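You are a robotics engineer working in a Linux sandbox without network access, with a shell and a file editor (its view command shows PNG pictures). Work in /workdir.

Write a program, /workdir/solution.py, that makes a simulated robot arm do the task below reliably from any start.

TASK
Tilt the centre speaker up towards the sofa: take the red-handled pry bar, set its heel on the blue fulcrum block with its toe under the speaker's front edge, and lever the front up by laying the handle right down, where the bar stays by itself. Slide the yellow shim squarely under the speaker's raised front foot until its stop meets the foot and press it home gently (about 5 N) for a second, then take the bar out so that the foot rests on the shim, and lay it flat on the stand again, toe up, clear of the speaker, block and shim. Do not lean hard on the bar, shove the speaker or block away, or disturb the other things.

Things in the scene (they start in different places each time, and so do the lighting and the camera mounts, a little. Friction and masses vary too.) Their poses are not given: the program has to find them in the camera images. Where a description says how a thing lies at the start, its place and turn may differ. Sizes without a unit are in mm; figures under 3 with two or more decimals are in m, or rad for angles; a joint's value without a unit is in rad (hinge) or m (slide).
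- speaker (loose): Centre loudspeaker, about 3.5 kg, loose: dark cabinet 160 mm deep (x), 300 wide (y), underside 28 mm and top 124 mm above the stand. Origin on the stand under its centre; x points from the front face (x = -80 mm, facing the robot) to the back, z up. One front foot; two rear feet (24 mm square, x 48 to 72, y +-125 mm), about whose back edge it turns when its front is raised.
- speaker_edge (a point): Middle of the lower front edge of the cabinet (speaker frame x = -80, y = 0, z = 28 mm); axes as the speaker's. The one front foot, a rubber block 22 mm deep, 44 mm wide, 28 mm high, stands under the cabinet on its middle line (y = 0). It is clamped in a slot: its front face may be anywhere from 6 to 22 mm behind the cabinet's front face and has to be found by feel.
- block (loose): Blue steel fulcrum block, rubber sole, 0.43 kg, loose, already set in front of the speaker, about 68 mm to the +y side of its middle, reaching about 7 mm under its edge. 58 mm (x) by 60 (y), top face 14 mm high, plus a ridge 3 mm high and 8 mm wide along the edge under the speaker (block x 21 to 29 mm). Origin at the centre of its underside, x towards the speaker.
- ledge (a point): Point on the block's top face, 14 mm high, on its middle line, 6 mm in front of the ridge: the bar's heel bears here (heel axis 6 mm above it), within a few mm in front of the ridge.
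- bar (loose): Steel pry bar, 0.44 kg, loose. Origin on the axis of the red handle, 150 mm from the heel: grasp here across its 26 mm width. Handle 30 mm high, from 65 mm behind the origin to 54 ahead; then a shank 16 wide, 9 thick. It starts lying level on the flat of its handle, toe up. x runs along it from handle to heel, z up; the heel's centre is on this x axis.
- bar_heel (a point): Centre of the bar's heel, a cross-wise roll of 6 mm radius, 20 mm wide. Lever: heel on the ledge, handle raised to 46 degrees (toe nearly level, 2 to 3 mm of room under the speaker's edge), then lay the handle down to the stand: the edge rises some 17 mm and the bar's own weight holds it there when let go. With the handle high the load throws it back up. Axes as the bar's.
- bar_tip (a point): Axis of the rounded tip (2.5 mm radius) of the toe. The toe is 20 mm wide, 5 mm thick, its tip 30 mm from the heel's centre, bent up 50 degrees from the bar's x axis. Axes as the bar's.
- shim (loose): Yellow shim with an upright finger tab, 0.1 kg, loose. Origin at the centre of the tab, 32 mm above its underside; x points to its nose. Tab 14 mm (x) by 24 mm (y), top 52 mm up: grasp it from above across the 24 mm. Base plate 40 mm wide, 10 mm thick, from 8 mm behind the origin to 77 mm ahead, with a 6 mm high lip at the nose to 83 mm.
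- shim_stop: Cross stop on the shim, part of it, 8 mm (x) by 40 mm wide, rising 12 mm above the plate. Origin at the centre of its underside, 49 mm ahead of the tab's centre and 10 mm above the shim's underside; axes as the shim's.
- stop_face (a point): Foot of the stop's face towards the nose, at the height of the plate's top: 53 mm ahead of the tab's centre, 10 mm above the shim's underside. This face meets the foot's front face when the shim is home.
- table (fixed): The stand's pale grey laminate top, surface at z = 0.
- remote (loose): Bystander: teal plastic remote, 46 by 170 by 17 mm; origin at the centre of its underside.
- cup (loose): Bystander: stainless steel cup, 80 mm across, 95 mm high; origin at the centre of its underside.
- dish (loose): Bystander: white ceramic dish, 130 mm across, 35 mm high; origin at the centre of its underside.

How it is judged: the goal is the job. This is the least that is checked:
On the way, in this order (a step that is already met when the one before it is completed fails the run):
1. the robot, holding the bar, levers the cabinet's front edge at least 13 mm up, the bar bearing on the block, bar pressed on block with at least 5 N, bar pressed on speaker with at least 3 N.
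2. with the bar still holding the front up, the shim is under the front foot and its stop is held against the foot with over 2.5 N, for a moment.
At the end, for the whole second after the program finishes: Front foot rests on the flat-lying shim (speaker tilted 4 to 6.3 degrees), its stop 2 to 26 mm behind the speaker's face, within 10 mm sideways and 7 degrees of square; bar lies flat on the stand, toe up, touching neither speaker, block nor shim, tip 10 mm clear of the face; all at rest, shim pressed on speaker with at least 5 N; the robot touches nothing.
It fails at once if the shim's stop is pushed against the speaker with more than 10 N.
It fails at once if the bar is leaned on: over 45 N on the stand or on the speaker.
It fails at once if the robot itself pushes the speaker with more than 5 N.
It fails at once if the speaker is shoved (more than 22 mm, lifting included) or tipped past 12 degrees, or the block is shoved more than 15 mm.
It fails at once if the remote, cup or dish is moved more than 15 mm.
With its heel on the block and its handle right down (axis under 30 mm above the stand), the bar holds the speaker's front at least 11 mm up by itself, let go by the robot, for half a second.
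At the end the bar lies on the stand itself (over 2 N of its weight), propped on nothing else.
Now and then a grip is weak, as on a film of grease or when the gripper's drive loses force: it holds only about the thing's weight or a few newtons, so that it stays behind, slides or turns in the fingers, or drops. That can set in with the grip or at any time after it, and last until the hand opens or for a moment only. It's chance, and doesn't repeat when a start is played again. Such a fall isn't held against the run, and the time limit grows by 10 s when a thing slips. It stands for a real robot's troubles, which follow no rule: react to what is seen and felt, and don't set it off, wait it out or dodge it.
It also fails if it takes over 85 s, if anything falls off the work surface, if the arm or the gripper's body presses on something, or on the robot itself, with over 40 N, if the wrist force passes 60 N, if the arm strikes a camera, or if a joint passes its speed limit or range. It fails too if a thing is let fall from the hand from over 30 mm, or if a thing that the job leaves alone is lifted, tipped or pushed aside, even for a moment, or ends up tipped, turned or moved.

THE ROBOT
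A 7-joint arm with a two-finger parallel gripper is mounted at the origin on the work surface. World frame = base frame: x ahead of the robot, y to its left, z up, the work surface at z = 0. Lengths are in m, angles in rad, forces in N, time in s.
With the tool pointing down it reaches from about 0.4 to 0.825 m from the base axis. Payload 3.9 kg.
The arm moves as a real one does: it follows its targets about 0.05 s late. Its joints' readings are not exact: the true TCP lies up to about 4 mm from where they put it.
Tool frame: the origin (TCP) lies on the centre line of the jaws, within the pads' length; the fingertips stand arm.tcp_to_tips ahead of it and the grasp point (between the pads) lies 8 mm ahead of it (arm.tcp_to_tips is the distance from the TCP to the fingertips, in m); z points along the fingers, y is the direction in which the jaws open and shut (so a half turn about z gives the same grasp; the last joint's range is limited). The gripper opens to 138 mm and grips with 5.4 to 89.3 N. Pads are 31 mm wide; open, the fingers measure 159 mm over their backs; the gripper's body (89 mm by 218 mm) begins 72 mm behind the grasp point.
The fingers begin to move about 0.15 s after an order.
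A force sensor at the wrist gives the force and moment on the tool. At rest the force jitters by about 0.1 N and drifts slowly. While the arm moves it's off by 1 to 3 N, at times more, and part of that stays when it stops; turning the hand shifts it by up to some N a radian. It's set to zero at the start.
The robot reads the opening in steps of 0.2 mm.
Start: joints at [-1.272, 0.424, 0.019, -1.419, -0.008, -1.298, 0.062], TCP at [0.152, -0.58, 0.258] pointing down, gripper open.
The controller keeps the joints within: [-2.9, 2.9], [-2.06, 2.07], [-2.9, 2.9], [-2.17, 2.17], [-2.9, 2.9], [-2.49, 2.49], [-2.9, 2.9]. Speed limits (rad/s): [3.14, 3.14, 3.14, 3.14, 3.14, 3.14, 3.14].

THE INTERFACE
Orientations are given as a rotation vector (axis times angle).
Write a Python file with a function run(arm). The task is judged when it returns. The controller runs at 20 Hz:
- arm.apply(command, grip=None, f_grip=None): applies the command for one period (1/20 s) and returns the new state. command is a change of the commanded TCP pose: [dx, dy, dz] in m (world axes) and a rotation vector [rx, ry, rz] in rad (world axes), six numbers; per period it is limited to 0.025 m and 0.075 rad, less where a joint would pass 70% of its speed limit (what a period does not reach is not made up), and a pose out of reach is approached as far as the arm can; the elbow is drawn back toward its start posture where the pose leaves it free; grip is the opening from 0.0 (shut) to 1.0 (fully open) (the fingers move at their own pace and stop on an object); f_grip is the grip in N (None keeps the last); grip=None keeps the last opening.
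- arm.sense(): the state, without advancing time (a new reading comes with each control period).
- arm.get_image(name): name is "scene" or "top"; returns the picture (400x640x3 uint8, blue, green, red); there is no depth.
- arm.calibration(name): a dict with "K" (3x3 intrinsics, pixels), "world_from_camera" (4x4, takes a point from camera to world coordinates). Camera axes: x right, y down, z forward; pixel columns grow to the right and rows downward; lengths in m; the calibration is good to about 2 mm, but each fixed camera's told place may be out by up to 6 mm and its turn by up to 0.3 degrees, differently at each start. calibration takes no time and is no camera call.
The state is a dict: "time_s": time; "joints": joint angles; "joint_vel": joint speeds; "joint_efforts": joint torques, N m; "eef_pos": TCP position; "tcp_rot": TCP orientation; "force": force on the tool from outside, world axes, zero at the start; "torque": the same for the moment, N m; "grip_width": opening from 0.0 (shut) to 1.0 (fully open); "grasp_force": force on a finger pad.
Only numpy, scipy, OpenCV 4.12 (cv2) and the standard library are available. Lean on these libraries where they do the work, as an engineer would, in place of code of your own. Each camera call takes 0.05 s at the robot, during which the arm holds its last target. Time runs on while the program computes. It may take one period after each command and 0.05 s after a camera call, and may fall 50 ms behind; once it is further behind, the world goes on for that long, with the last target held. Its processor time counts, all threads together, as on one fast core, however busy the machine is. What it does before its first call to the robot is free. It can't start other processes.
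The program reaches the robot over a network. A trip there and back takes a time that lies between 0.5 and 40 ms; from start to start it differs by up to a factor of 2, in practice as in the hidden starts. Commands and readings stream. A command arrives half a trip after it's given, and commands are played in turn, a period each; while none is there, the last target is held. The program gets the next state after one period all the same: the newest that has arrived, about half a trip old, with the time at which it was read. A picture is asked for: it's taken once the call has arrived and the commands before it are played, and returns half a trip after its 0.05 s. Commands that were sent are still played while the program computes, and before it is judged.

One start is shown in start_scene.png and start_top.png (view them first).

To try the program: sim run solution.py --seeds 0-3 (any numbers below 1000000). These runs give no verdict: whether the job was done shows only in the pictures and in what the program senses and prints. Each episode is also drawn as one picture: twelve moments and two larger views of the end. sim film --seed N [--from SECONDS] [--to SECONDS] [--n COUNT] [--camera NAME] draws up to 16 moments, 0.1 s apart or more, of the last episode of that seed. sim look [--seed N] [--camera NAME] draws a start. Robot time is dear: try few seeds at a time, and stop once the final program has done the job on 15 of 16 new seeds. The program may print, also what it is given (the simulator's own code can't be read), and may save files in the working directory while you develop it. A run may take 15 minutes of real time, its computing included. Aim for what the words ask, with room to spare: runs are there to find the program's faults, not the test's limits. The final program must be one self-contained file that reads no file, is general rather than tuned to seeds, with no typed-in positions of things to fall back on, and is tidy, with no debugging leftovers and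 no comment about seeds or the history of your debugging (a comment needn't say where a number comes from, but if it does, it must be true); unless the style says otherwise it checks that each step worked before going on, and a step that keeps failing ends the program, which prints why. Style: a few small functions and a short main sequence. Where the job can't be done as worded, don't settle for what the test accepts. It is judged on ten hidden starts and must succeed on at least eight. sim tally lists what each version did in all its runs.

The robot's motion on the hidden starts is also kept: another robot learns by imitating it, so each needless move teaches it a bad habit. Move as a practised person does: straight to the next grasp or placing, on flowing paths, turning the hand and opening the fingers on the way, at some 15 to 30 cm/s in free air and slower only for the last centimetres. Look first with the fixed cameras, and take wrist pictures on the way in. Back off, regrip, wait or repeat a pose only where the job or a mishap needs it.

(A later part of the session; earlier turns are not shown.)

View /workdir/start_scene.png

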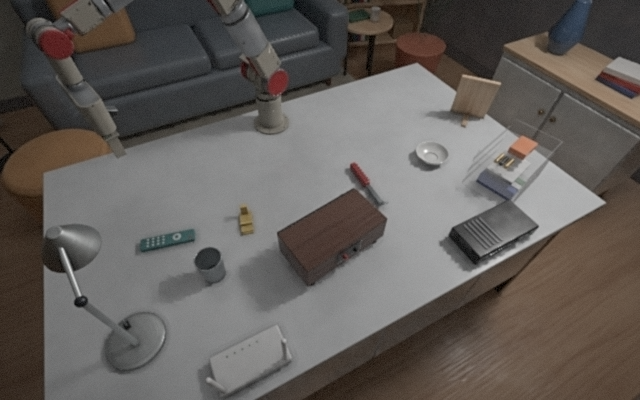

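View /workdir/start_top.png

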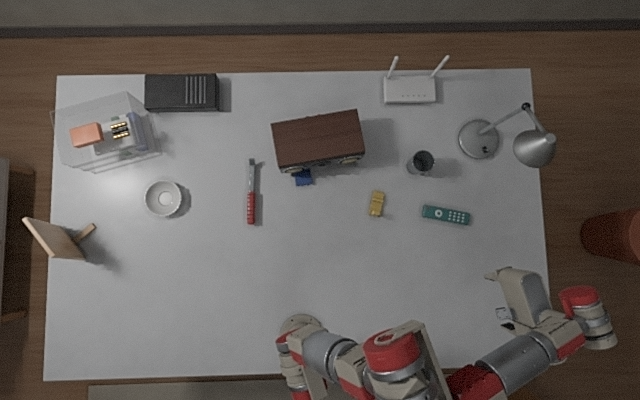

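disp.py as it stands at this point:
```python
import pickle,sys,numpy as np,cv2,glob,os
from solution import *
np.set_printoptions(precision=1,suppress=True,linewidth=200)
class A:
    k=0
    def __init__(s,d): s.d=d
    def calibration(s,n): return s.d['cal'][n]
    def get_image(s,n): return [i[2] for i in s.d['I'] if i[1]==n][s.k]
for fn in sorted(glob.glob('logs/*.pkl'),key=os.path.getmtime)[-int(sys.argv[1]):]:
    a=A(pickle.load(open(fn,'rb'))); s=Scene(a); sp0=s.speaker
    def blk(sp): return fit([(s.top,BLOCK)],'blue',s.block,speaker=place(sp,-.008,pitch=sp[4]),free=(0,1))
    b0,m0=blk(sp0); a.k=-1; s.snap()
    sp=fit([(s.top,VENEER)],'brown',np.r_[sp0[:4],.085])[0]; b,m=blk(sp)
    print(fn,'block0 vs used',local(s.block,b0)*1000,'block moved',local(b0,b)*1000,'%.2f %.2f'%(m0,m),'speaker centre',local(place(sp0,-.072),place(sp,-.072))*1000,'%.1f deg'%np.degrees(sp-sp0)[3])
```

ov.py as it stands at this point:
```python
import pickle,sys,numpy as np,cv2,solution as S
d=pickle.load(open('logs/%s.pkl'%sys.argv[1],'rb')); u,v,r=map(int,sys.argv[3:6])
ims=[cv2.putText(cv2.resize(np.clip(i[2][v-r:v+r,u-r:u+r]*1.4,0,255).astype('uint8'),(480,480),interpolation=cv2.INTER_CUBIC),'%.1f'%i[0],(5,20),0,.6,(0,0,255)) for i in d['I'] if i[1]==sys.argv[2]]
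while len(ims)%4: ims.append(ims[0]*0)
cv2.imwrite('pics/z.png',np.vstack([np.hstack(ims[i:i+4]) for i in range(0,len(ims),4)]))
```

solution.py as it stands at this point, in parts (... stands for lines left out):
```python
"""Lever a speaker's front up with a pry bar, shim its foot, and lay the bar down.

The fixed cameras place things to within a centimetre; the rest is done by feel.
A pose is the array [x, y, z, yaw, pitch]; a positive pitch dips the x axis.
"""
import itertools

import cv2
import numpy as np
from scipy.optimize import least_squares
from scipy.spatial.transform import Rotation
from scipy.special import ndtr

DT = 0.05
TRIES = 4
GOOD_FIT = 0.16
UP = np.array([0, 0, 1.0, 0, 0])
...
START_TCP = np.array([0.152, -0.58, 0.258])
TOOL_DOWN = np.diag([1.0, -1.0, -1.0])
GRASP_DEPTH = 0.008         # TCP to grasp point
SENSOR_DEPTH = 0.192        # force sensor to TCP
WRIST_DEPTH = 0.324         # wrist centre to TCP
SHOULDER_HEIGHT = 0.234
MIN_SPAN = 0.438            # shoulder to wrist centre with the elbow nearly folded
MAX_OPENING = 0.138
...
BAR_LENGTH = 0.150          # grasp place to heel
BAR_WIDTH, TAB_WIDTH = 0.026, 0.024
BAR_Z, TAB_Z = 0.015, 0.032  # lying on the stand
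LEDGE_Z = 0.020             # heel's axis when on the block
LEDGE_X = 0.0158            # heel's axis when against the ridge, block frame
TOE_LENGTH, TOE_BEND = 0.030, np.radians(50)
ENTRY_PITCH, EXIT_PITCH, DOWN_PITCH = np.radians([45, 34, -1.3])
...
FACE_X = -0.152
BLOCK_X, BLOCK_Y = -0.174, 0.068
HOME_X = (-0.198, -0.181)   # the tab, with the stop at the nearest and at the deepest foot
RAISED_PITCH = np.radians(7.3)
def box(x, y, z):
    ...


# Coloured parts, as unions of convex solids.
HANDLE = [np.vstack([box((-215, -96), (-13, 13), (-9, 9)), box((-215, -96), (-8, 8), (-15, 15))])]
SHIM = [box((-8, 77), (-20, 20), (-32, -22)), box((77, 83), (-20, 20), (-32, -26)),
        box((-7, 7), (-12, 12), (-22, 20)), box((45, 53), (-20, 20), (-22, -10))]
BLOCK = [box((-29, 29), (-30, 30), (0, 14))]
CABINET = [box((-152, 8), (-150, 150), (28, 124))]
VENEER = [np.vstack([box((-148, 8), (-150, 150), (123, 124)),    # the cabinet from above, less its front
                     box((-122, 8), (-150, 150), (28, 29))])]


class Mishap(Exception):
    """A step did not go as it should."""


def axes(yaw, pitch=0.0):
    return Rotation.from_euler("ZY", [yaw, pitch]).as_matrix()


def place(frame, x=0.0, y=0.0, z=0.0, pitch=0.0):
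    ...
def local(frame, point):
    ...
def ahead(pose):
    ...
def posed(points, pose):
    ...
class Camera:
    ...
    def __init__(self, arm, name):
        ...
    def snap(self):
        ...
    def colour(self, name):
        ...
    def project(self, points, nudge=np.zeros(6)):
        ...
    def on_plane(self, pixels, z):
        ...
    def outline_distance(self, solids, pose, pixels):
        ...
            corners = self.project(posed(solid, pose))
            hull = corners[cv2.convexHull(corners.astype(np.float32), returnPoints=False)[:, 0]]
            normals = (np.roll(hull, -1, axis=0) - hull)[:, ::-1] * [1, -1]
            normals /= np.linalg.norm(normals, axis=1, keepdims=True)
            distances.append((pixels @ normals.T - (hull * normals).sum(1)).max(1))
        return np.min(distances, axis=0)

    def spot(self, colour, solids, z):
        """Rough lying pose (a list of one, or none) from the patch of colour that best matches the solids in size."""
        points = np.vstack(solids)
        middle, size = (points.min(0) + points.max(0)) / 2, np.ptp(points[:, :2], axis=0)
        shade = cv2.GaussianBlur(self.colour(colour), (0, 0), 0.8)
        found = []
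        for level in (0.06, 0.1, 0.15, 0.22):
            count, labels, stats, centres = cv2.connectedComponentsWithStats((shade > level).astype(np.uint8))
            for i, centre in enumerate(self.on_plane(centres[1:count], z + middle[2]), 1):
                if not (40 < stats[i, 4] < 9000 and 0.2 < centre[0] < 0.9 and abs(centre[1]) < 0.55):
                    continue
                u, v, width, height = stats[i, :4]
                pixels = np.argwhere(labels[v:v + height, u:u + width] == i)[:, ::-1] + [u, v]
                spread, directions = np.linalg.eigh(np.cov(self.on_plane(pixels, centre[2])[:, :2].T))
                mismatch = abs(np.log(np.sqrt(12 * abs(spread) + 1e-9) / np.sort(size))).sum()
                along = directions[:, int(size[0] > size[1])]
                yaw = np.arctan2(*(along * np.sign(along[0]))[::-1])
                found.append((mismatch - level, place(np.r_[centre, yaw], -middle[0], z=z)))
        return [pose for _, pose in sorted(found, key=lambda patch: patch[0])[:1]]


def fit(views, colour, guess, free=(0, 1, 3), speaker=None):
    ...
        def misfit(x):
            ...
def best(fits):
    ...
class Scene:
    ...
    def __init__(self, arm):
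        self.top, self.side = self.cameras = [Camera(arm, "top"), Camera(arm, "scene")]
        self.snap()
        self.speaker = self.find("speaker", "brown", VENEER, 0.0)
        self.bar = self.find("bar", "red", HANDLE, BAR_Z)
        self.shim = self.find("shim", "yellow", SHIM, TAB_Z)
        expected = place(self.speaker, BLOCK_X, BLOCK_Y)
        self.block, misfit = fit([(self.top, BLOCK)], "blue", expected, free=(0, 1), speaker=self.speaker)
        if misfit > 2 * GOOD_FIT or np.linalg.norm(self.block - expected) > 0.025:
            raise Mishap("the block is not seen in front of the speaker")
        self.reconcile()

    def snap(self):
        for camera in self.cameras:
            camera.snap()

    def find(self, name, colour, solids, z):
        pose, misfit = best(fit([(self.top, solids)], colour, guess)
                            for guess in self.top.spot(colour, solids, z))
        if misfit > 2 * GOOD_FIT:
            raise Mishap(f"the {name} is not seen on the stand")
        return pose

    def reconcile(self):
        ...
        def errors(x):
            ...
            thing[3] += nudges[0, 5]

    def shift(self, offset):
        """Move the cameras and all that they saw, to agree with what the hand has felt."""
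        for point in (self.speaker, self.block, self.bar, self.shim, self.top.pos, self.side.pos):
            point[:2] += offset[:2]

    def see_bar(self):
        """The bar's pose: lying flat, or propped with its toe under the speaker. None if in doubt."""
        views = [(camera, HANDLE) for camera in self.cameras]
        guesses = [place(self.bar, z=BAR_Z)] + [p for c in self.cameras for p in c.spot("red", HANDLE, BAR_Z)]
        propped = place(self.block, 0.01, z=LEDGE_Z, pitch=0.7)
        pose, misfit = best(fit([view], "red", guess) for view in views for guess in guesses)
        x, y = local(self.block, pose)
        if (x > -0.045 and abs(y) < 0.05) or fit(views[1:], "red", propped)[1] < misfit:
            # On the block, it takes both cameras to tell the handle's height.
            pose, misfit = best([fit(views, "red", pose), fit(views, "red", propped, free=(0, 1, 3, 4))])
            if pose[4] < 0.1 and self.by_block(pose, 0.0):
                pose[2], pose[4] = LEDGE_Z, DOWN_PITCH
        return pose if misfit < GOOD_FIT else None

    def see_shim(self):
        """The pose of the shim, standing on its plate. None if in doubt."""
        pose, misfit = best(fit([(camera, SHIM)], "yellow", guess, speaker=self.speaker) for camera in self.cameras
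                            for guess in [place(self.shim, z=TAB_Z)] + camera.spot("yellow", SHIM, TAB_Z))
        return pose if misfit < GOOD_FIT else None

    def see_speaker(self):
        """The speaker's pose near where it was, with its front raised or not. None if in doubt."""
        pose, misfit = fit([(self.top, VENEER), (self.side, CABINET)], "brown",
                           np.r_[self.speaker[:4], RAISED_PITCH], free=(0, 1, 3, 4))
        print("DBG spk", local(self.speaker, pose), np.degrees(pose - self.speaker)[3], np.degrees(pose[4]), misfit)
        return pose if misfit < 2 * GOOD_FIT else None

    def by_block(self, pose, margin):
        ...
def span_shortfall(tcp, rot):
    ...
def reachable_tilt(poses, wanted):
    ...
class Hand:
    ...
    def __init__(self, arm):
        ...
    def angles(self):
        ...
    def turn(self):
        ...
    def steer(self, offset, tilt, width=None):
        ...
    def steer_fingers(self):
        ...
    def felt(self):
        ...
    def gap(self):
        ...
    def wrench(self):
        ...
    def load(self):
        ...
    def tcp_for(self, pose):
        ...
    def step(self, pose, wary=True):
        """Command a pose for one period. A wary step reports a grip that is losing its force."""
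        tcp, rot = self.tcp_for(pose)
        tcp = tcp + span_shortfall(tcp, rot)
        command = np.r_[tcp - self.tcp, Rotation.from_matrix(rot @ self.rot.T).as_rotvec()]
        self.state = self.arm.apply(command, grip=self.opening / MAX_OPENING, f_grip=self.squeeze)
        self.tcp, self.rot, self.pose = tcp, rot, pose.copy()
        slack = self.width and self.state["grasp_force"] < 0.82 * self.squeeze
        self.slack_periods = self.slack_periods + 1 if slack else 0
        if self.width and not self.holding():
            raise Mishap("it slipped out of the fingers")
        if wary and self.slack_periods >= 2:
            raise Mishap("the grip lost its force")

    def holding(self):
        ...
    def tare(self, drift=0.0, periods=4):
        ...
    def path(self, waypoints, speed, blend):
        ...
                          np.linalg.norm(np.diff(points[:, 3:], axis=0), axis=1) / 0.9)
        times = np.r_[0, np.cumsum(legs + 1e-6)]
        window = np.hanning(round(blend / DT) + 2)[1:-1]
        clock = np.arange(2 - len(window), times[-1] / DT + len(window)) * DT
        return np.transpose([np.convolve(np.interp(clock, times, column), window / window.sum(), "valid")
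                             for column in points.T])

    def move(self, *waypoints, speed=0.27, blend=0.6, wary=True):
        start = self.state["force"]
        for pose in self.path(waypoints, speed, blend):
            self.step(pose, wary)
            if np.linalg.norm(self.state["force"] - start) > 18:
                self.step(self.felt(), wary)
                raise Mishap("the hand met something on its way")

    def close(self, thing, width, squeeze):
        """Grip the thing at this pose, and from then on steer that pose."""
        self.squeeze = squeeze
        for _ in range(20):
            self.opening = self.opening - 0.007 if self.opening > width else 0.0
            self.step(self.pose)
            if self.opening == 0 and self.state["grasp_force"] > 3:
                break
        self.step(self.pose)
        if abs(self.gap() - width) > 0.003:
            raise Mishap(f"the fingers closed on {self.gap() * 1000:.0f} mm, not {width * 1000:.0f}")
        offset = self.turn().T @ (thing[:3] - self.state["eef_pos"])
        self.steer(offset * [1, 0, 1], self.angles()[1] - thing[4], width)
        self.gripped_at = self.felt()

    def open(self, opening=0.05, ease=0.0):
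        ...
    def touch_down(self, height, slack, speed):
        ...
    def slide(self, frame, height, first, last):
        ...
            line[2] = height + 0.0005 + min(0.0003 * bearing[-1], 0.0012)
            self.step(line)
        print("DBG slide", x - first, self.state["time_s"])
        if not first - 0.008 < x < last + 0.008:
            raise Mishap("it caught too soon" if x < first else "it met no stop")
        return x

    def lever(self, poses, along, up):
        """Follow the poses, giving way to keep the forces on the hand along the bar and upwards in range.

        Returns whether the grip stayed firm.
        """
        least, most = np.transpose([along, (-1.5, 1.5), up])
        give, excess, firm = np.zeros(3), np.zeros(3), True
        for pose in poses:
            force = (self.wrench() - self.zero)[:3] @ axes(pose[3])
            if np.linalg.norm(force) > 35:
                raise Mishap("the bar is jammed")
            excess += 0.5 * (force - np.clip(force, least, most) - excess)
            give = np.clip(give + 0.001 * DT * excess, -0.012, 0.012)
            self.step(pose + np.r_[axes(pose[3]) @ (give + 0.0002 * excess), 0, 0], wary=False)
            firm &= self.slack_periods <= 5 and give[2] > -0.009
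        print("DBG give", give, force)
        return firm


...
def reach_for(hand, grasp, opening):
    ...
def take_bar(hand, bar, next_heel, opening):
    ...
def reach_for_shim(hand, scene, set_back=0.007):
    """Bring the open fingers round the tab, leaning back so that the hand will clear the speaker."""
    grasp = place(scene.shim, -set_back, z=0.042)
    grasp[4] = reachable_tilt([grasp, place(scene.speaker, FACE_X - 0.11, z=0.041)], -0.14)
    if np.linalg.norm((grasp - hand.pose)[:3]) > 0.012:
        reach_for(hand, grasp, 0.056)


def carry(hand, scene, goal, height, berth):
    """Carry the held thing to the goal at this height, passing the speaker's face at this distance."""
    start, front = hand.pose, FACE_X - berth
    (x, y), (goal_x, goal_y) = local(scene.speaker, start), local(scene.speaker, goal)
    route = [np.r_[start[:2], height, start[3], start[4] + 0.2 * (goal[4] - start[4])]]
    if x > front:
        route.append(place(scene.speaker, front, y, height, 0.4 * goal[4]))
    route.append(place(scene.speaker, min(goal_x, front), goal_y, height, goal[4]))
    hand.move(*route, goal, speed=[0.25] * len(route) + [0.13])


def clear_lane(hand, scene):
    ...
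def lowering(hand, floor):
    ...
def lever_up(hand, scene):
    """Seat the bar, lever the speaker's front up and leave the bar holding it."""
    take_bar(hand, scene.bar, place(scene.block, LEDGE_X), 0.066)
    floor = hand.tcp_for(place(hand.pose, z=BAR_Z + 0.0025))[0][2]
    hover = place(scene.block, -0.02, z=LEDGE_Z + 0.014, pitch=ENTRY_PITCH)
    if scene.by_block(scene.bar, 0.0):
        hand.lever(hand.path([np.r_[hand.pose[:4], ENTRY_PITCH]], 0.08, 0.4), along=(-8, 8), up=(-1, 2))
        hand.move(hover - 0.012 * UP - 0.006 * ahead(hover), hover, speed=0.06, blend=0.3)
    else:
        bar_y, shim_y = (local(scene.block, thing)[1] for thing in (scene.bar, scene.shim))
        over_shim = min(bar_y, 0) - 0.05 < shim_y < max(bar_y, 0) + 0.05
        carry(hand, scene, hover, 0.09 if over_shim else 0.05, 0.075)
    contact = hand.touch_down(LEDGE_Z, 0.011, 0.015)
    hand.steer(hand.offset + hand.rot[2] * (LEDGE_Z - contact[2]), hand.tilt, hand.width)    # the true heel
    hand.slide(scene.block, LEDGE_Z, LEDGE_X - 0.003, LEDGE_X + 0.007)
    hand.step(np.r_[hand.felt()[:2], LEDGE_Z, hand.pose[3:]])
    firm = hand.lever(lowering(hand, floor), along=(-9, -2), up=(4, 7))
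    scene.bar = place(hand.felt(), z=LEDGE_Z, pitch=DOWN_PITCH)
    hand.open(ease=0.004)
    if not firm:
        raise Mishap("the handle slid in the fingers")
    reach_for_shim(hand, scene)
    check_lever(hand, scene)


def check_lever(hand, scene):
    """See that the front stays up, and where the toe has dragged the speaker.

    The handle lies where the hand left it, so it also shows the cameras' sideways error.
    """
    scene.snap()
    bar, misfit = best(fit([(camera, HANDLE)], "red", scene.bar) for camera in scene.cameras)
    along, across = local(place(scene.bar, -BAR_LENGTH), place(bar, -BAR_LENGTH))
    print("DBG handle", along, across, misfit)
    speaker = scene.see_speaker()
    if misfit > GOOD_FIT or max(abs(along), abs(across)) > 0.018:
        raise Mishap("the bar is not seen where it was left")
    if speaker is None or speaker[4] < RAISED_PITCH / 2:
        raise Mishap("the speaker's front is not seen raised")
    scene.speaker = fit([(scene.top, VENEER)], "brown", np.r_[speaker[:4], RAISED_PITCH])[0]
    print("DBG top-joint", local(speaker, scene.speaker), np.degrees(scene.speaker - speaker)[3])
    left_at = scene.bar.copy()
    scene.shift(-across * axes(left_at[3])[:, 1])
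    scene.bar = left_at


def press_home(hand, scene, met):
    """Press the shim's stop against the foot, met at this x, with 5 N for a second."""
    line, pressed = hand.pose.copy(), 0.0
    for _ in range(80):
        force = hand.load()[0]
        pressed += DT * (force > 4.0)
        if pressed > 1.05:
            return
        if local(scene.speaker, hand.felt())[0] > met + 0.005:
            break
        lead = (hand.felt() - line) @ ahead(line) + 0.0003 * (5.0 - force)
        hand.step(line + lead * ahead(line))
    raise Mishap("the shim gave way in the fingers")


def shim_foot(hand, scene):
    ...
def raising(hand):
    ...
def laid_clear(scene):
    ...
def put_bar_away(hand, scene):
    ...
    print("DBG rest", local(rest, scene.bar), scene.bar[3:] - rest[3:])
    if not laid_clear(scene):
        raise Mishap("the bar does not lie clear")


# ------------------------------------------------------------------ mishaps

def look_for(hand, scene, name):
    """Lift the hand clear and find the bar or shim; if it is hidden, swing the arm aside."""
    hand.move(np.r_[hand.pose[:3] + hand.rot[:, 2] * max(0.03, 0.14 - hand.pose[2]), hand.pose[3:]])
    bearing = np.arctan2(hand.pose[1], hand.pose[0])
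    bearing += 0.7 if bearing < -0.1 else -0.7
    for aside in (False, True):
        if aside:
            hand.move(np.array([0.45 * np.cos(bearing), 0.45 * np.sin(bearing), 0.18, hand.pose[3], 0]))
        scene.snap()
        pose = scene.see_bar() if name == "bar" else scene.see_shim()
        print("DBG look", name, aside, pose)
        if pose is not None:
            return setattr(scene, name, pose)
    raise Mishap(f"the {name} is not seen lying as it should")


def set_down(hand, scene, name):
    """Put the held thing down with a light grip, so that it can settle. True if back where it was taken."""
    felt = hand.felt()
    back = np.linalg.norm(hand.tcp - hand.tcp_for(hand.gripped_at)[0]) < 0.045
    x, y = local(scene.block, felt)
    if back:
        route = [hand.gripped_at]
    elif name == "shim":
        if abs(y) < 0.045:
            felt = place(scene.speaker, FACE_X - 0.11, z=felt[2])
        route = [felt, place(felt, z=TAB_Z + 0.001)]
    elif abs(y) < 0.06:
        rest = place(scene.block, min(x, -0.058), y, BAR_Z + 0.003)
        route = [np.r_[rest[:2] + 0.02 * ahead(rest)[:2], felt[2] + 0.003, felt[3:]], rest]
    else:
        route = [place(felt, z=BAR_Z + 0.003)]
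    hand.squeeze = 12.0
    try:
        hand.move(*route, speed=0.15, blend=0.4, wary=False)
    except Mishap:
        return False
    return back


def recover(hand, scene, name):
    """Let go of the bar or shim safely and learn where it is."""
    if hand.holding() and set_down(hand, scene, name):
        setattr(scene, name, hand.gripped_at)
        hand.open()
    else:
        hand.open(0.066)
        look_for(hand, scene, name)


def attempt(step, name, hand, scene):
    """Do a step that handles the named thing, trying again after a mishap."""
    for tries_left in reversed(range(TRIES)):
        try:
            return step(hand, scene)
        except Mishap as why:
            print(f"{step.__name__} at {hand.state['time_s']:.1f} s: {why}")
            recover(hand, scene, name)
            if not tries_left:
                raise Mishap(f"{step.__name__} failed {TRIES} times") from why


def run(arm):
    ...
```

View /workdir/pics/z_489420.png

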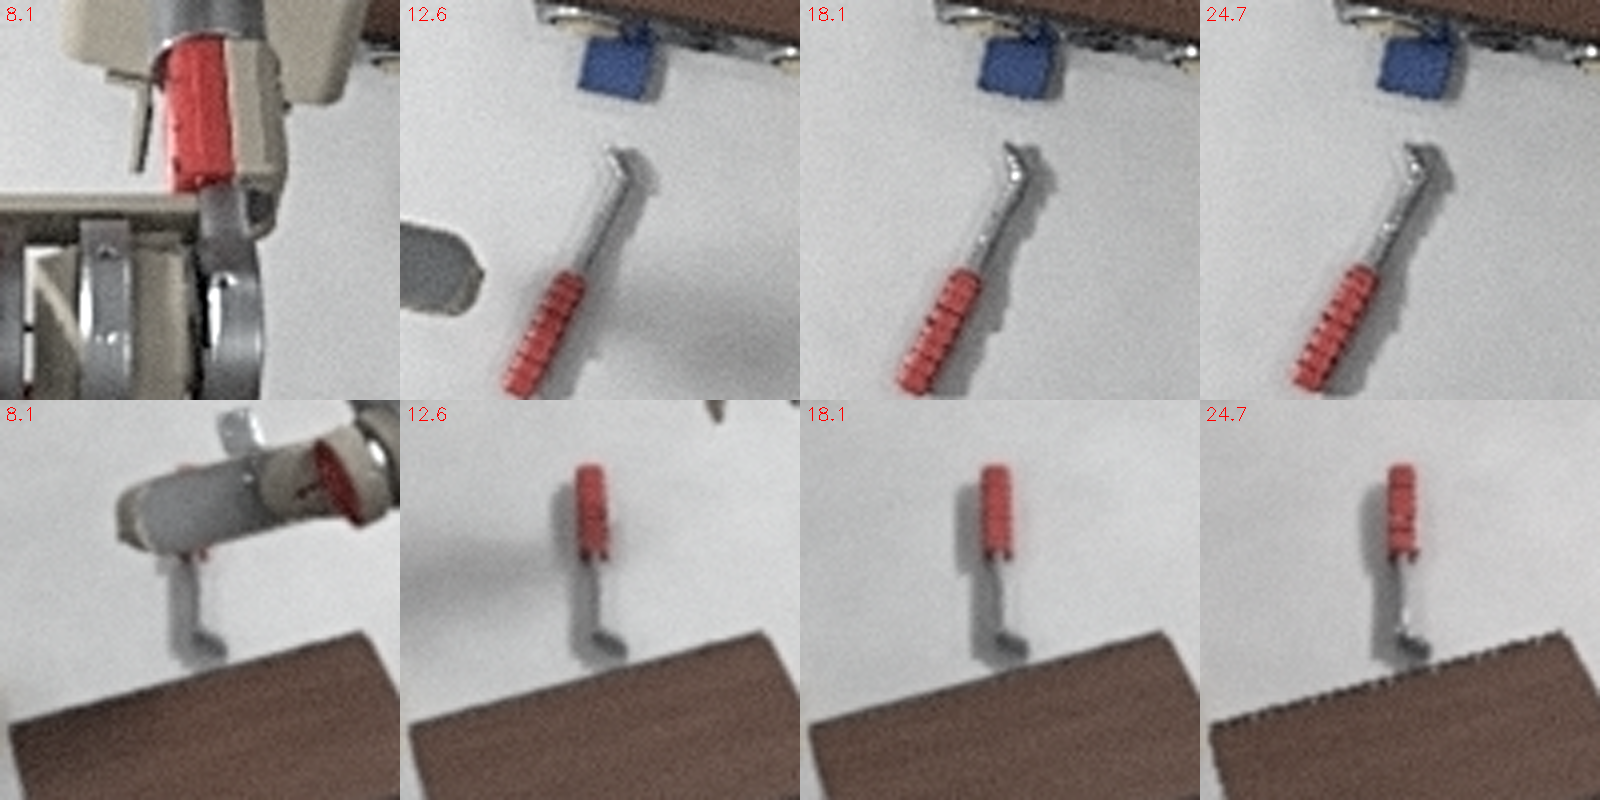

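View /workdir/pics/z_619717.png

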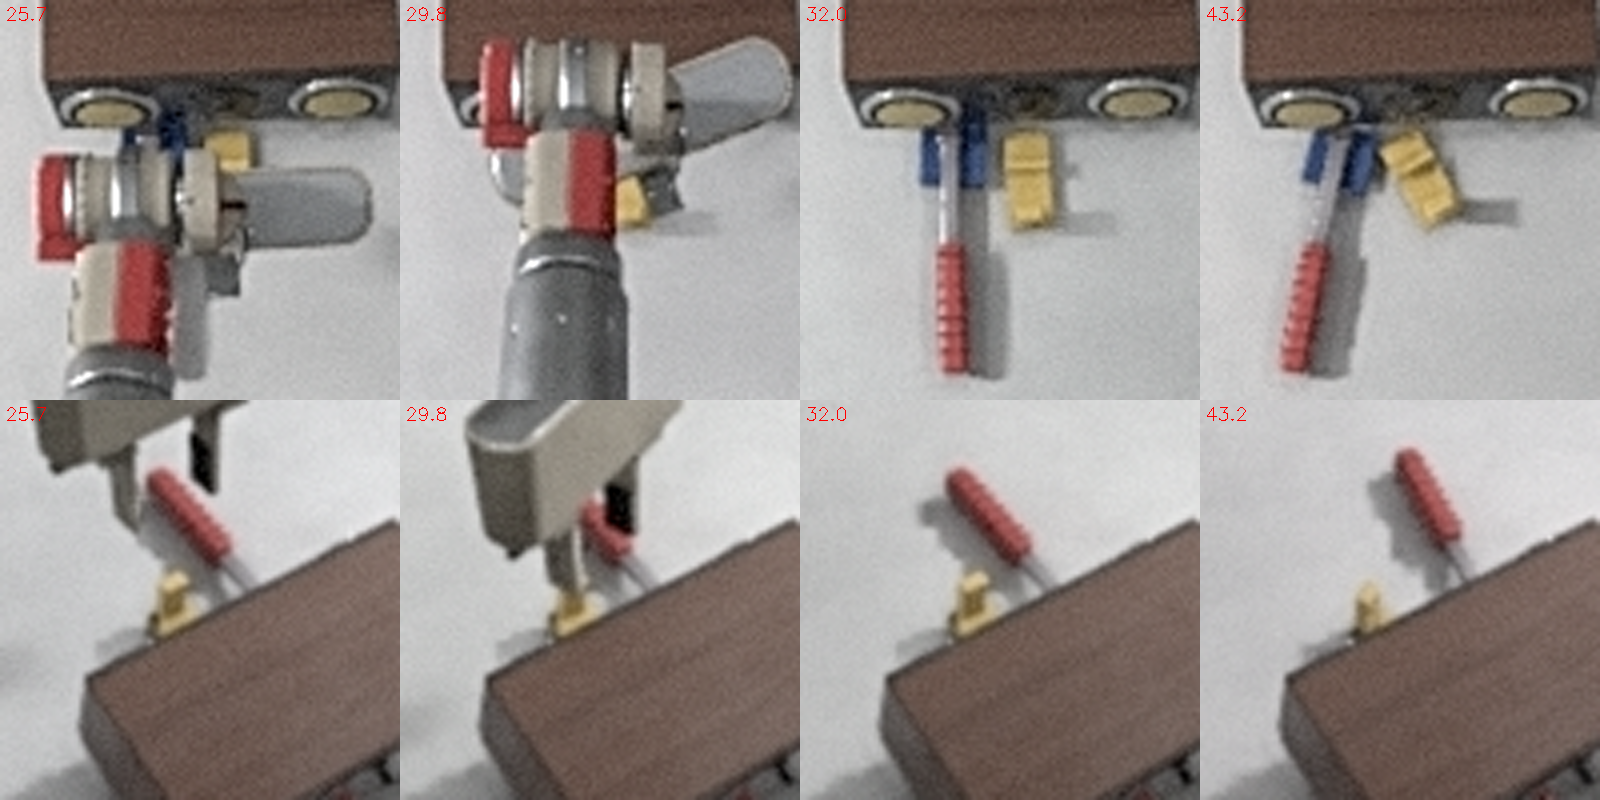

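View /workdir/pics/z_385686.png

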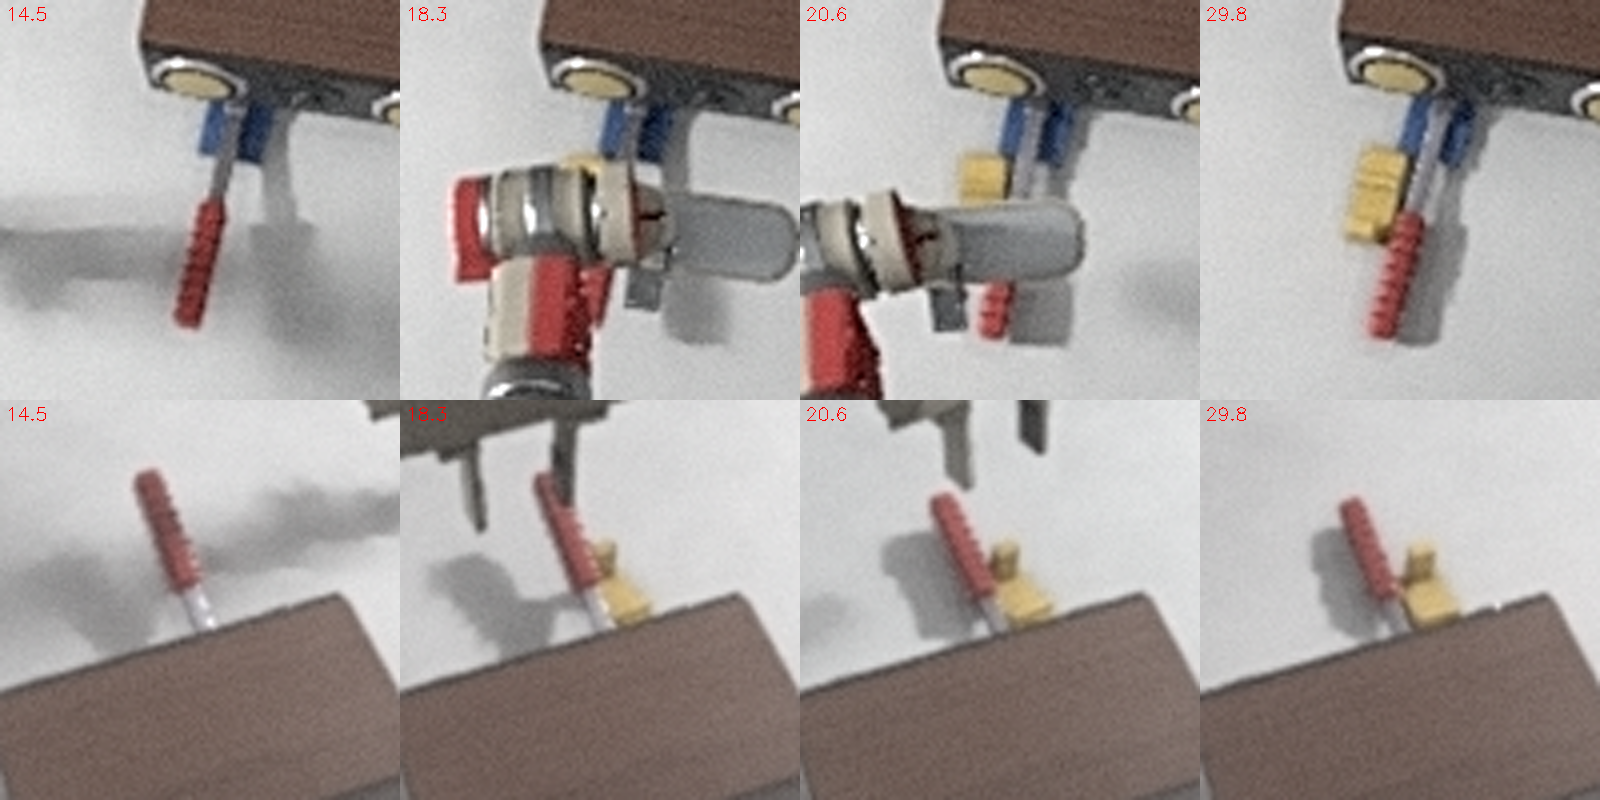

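```bash
cd /workdir; python3 - <<'E'
exec(open('ed0.py').read())
rep("CABINET = [box((-152, 8)","CABINET = [box((-148, 8)")
rep('''def axes(''','''class SlackGrip(Mishap):
    """The fingers' force has just dropped."""


def axes(''')
rep('raise Mishap("the grip lost its force")','raise SlackGrip("the grip lost its force")')
rep("def spot(self, colour, solids, z):","def spot(self, colour, solids, z, near=(0.55, 0), radius=0.55):")
rep("0.2 < centre[0] < 0.9 and abs(centre[1]) < 0.55","np.all(abs(centre[:2] - near[:2]) < radius)")
rep("near=(0.55, 0), radius=0.55","near=(0.55, 0), radius=(0.35, 0.55)")
between("    def see_bar","    def see_speaker",'''    def confirm(self, name):
        """The bar's or shim's pose in the side view, if it is plainly seen about where it should be."""
        colour, solids, _ = LOOKS[name]
        expected = getattr(self, name)
        pose, misfit = fit([(self.side, solids)], colour, expected)
        middle = np.vstack(solids).mean(0)
        moved = np.linalg.norm(posed(middle, pose) - posed(middle, expected))
        print("DBG confirm", name, moved, pose[3] - expected[3], misfit)
        return pose if misfit < GOOD_FIT and moved < 0.016 and abs(pose[3] - expected[3]) < 0.15 else None

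    def search(self, name):
        """The bar's or shim's pose after a mishap, with the arm out of the way. None if in doubt."""
        colour, solids, z = LOOKS[name]
        last = place(getattr(self, name), z=z)
        guesses = [last] + self.top.spot(colour, solids, z, posed(np.vstack(solids).mean(0), last), 0.16)
        pose, misfit = best(fit([(self.top, solids)], colour, guess, speaker=self.speaker) for guess in guesses)
        x, y = local(self.block, pose)
        if name == "bar" and x > -0.04 and abs(y) < 0.05:
            # The heel may be on the block; it takes both cameras to tell how high the handle is.
            views = [(camera, solids) for camera in self.cameras]
            guesses = [place(pose, -0.1 * pitch ** 2, z=LEDGE_Z, pitch=pitch) for pitch in (0, 0.25, 0.5, 0.7)]
            pose, misfit = best(fit(views, colour, guess, free=(0, 1, 3, 4)) for guess in guesses)
            if pose[4] < 0.08:
                on_block = self.by_block(pose, 0.0)
                pose, misfit = fit(views, colour, place(pose, z=LEDGE_Z, pitch=DOWN_PITCH) if on_block
                                   else place(pose, z=z))
        print("DBG search", name, pose, misfit)
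        return pose if misfit < GOOD_FIT else None

''')
rep('''

class Mishap(''','''LOOKS = {"speaker": ("brown", VENEER, 0.0), "bar": ("red", HANDLE, BAR_Z), "shim": ("yellow", SHIM, TAB_Z)}


class Mishap(''')
between("        self.speaker = self.find","        expected = place(self.speaker, BLOCK_X",'''        self.speaker, self.bar, self.shim = (self.find(name) for name in ("speaker", "bar", "shim"))
''')
rep('''    def find(self, name, colour, solids, z):
''','''    def find(self, name):
        colour, solids, z = LOOKS[name]
''')
between("    def move(self","    def close(",'''    def move(self, *waypoints, speed=0.27, blend=0.6, wary=True, limit=9.0):
        """Pass through the waypoints; stop at an upward force over the limit, or any force twice that."""
        start = self.state["force"]
        for pose in self.path(waypoints, speed, blend):
            self.step(pose, wary)
            force = self.state["force"] - start
            if force[2] > limit or np.linalg.norm(force) > 2 * limit:
                self.step(self.felt(), wary)
                raise Mishap("the hand met something on its way")

''')
rep("def lever(self, poses, along, up):","def lever(self, poses, along, up, wary=True):")
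rep("0, 0], wary=False)","0, 0], wary)")
rep("along=(-9, -2), up=(4, 7))","along=(-9, -2), up=(4, 7), wary=False)")
rep("z=0.042)","z=0.046)")
rep("FACE_X - 0.11, z=0.041)","FACE_X - 0.11, z=0.046)")
rep("start[4] + 0.2 * (goal[4] - start[4])]]","start[4] + 0.15 * (goal[4] - start[4])]]")
rep("height, 0.4 * goal[4]))","height, 0.3 * goal[4]))")
rep("height, goal[4]))","height, 0.55 * goal[4]))")
rep("speed=[0.25] * len(route) + [0.13])","speed=[0.25] * len(route) + [0.16])")
rep("0.09 if over_shim else 0.05, 0.075)","0.085 if over_shim else 0.045, 0.075)")
between("    scene.snap()\n    bar, misfit = best(","def press_home",'''    scene.snap()
    bar, speaker = scene.confirm("bar"), scene.see_speaker()
    if bar is None:
        raise Mishap("the handle is not seen lying where it was left")
    if speaker is None or speaker[4] < RAISED_PITCH / 2:
        raise Mishap("the speaker's front is not seen raised")
    scene.speaker = fit([(scene.top, VENEER)], "brown", np.r_[speaker[:4], RAISED_PITCH])[0]
    from_above, misfit = fit([(scene.top, HANDLE)], "red", bar)
    left_at = scene.bar.copy()
    across = local(left_at, place(from_above if misfit < GOOD_FIT else bar, -BAR_LENGTH))[1]
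    print("DBG across", across, misfit, local(left_at, place(bar, -BAR_LENGTH))[1])
    scene.shift(-across * axes(left_at[3])[:, 1])
    scene.bar = left_at


''')
between("def look_for","def attempt",'''def look_for(hand, scene, name):
    """Lift the hand clear and see the bar or shim; if it is hidden or has moved, swing the arm aside."""
    hand.move(np.r_[hand.pose[:3] + hand.rot[:, 2] * max(0.03, 0.14 - hand.pose[2]), hand.pose[3:]])
    scene.side.snap()
    pose = scene.confirm(name)
    if pose is None:
        bearing = np.arctan2(hand.pose[1], hand.pose[0])
        bearing += 0.8 if bearing < -0.1 else -0.8
        hand.move(np.array([0.45 * np.cos(bearing), 0.45 * np.sin(bearing), 0.18, hand.pose[3], 0]))
        scene.snap()
        pose = scene.search(name)
    if pose is None:
        raise Mishap(f"the {name} is not seen lying as it should")
    setattr(scene, name, pose)


def way_down(hand, scene, name):
    """Waypoints that put the held thing on the stand close by, clear of the block and the handle."""
    felt = hand.felt()
    x, y = local(scene.block, felt)
    if name == "shim":
        if abs(y) < 0.045:
            felt = place(scene.speaker, FACE_X - 0.11, z=felt[2])
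        return [felt, place(felt, z=TAB_Z + 0.001)]
    if abs(y) > 0.06 or x < -0.058:
        return [place(felt, z=BAR_Z + 0.003)]
    return [place(scene.block, min(x, -0.038), y, felt[2] + 0.003, felt[4]),
            place(scene.block, -0.058, y, BAR_Z + 0.003)]


def recover(hand, scene, name, why):
    """Put the bar or shim down, let go of it, and learn where it is."""
    sure = False
    if hand.width:
        barely_moved = np.linalg.norm(hand.tcp - hand.tcp_for(hand.gripped_at)[0]) < 0.045
        skimming = name == "shim" and hand.felt()[2] < TAB_Z + 0.01
        route = [hand.gripped_at] if barely_moved else way_down(hand, scene, name)
        setattr(scene, name, route[-1].copy())
        if hand.holding():
            hand.squeeze = 8.0      # light enough for the thing to settle flat
            with contextlib.suppress(Mishap):
                hand.move(*route, speed=0.15, blend=0.4, wary=False, limit=25.0)
                sure = isinstance(why, SlackGrip) and (barely_moved or skimming)
    hand.open(0.05 if sure else 0.06)
    if not sure:
        look_for(hand, scene, name)


''')
rep("recover(hand, scene, name)\n","recover(hand, scene, name, why)\n")
rep("import itertools\n","import contextlib\nimport itertools\n")
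save()
E
cat > cf.py <<'E'
import pickle,sys,numpy as np,glob,os
from solution import *
import solution as S
np.set_printoptions(precision=3,suppress=True,linewidth=200)
class A:
    k=0
    def __init__(s,d): s.d=d
    def calibration(s,n): return s.d['cal'][n]
    def get_image(s,n): return [i[2] for i in s.d['I'] if i[1]==n][s.k]
for fn in sorted(glob.glob('logs/*.pkl')):
    a=A(pickle.load(open(fn,'rb'))); s=Scene(a); a.k=1; s.snap(); s.bar=place(s.block,.014,z=.02,pitch=DOWN_PITCH); print(fn); s.confirm('bar'); s.see_speaker()
a=A(pickle.load(open('logs/385686.pkl','rb'))); s=Scene(a); s.bar=place(s.block,.014,z=.02)
for a.k in (1,-1): s.snap(); p=s.search('bar'); print(None if p is None else local(s.block,p))
for f in ('619717','343088','550186'):
  a=A(pickle.load(open('logs/%s.pkl'%f,'rb'))); s=Scene(a); a.k=5 if f=='619717' else -1; s.snap(); s.speaker=s.see_speaker()
  for x in (-.24,-.2,-.17):
    s.shim=place(s.speaker,x,z=TAB_Z); p=s.search('shim'); print(local(s.speaker,p),(p-s.speaker)[3]); s.confirm('shim')
E
python3 cf.py | sed -E 's/([0-9]\.[0-9]{4})[0-9]+/\1/g'
```

```text
logs/343088.pkl
DBG confirm bar 0.0075 -0.0471 0.1326
DBG spk [-0.01   0.004] 3.0494 7.8251 0.2545
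logs/375126.pkl
DBG confirm bar 0.0044 -0.0270 0.1055
DBG spk [-0.012  0.003] 2.6229 10.0712 0.2862
logs/385686.pkl
DBG confirm bar 0.0334 -0.0753 0.0865
DBG spk [-0.008  0.005] 2.1236 6.8657 0.2127
logs/450674.pkl
DBG confirm bar 0.0031 0.0112 0.1135
DBG spk [-0.01   0.001] 2.2469 8.5513 0.2659
logs/474658.pkl
DBG confirm bar 0.0 0.0 1.0
DBG spk [0.001 0.001] 0.2462 -0.4149 0.1460
logs/489420.pkl
DBG confirm bar 0.0 0.0 1.0
DBG spk [-0.    -0.002] -0.4334 2.0213 0.2919
logs/550186.pkl
DBG confirm bar 0.0097 -0.0197 0.1168
DBG spk [-0.008  0.004] 2.7805 7.9216 0.1763
logs/581672.pkl
DBG confirm bar 0.0082 -0.0435 0.1181
DBG spk [-0.014  0.003] 2.8952 9.4969 0.2555
logs/619717.pkl
DBG confirm bar 0.0 0.0 1.0
DBG spk [-0.002  0.   ] 0.4143 1.1692 0.1653
logs/693522.pkl
DBG confirm bar 0.0103 -0.0509 0.1188
DBG spk [-0.011  0.005] 3.2174 8.5271 0.1791
logs/710854.pkl
DBG confirm bar 0.0072 -0.0344 0.1166
DBG spk [-0.01   0.004] 2.7605 9.0102 0.2825
logs/746325.pkl
DBG confirm bar 0.0065 -0.0151 0.1282
DBG spk [-0.016  0.004] 2.8182 11.8000 0.2661
DBG search bar [ 0.665  0.046  0.02  -0.174  0.227] 0.0910
[0.013 0.002]
DBG search bar [ 0.659  0.039  0.02  -0.262 -0.023] 0.0982
[ 0.009 -0.006]
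DBG spk [-0.013  0.002] 2.5050 10.9054 0.2810
DBG search shim [0.578 0.014 0.032 0.101 0.   ] 0.1022
[-0.217  0.002] 0.0217
DBG confirm shim 0.0060 -0.4333 0.2657
DBG search shim [0.578 0.014 0.032 0.101 0.   ] 0.1022
[-0.217  0.002] 0.0217
DBG confirm shim 0.0 0.0 1.0
DBG search shim [0.578 0.014 0.032 0.101 0.   ] 0.1022
[-0.217  0.002] 0.0217
DBG confirm shim 0.0 0.0 1.0
DBG spk [-0.006  0.004] 2.4211 3.9810 0.1828
DBG search shim [ 0.594  0.097  0.032 -0.103  0.   ] 0.0917
[-0.196  0.   ] -0.0389
DBG confirm shim 0.0 0.0 1.0
DBG search shim [ 0.594  0.097  0.032 -0.101  0.   ] 0.0919
[-0.196  0.   ] -0.0368
DBG confirm shim 0.0 0.0 1.0
DBG search shim [ 0.594  0.097  0.032 -0.101  0.   ] 0.0919
[-0.196  0.   ] -0.0368
DBG confirm shim 0.0 0.0 1.0
DBG spk [-0.008  0.004] 2.5252 4.6943 0.1419
DBG search shim [ 0.539 -0.057  0.032 -0.232  0.   ] 0.0969
[-0.18  -0.001] -0.0800
DBG confirm shim 0.0 0.0 1.0
DBG search shim [ 0.539 -0.058  0.032 -0.206  0.   ] 0.0983
[-0.18  -0.001] -0.0540
DBG confirm shim 0.0 0.0 1.0
DBG search shim [ 0.539 -0.058  0.032 -0.206  0.   ] 0.0983
[-0.18  -0.001] -0.0540
DBG confirm shim 0.0 0.0 1.0
```

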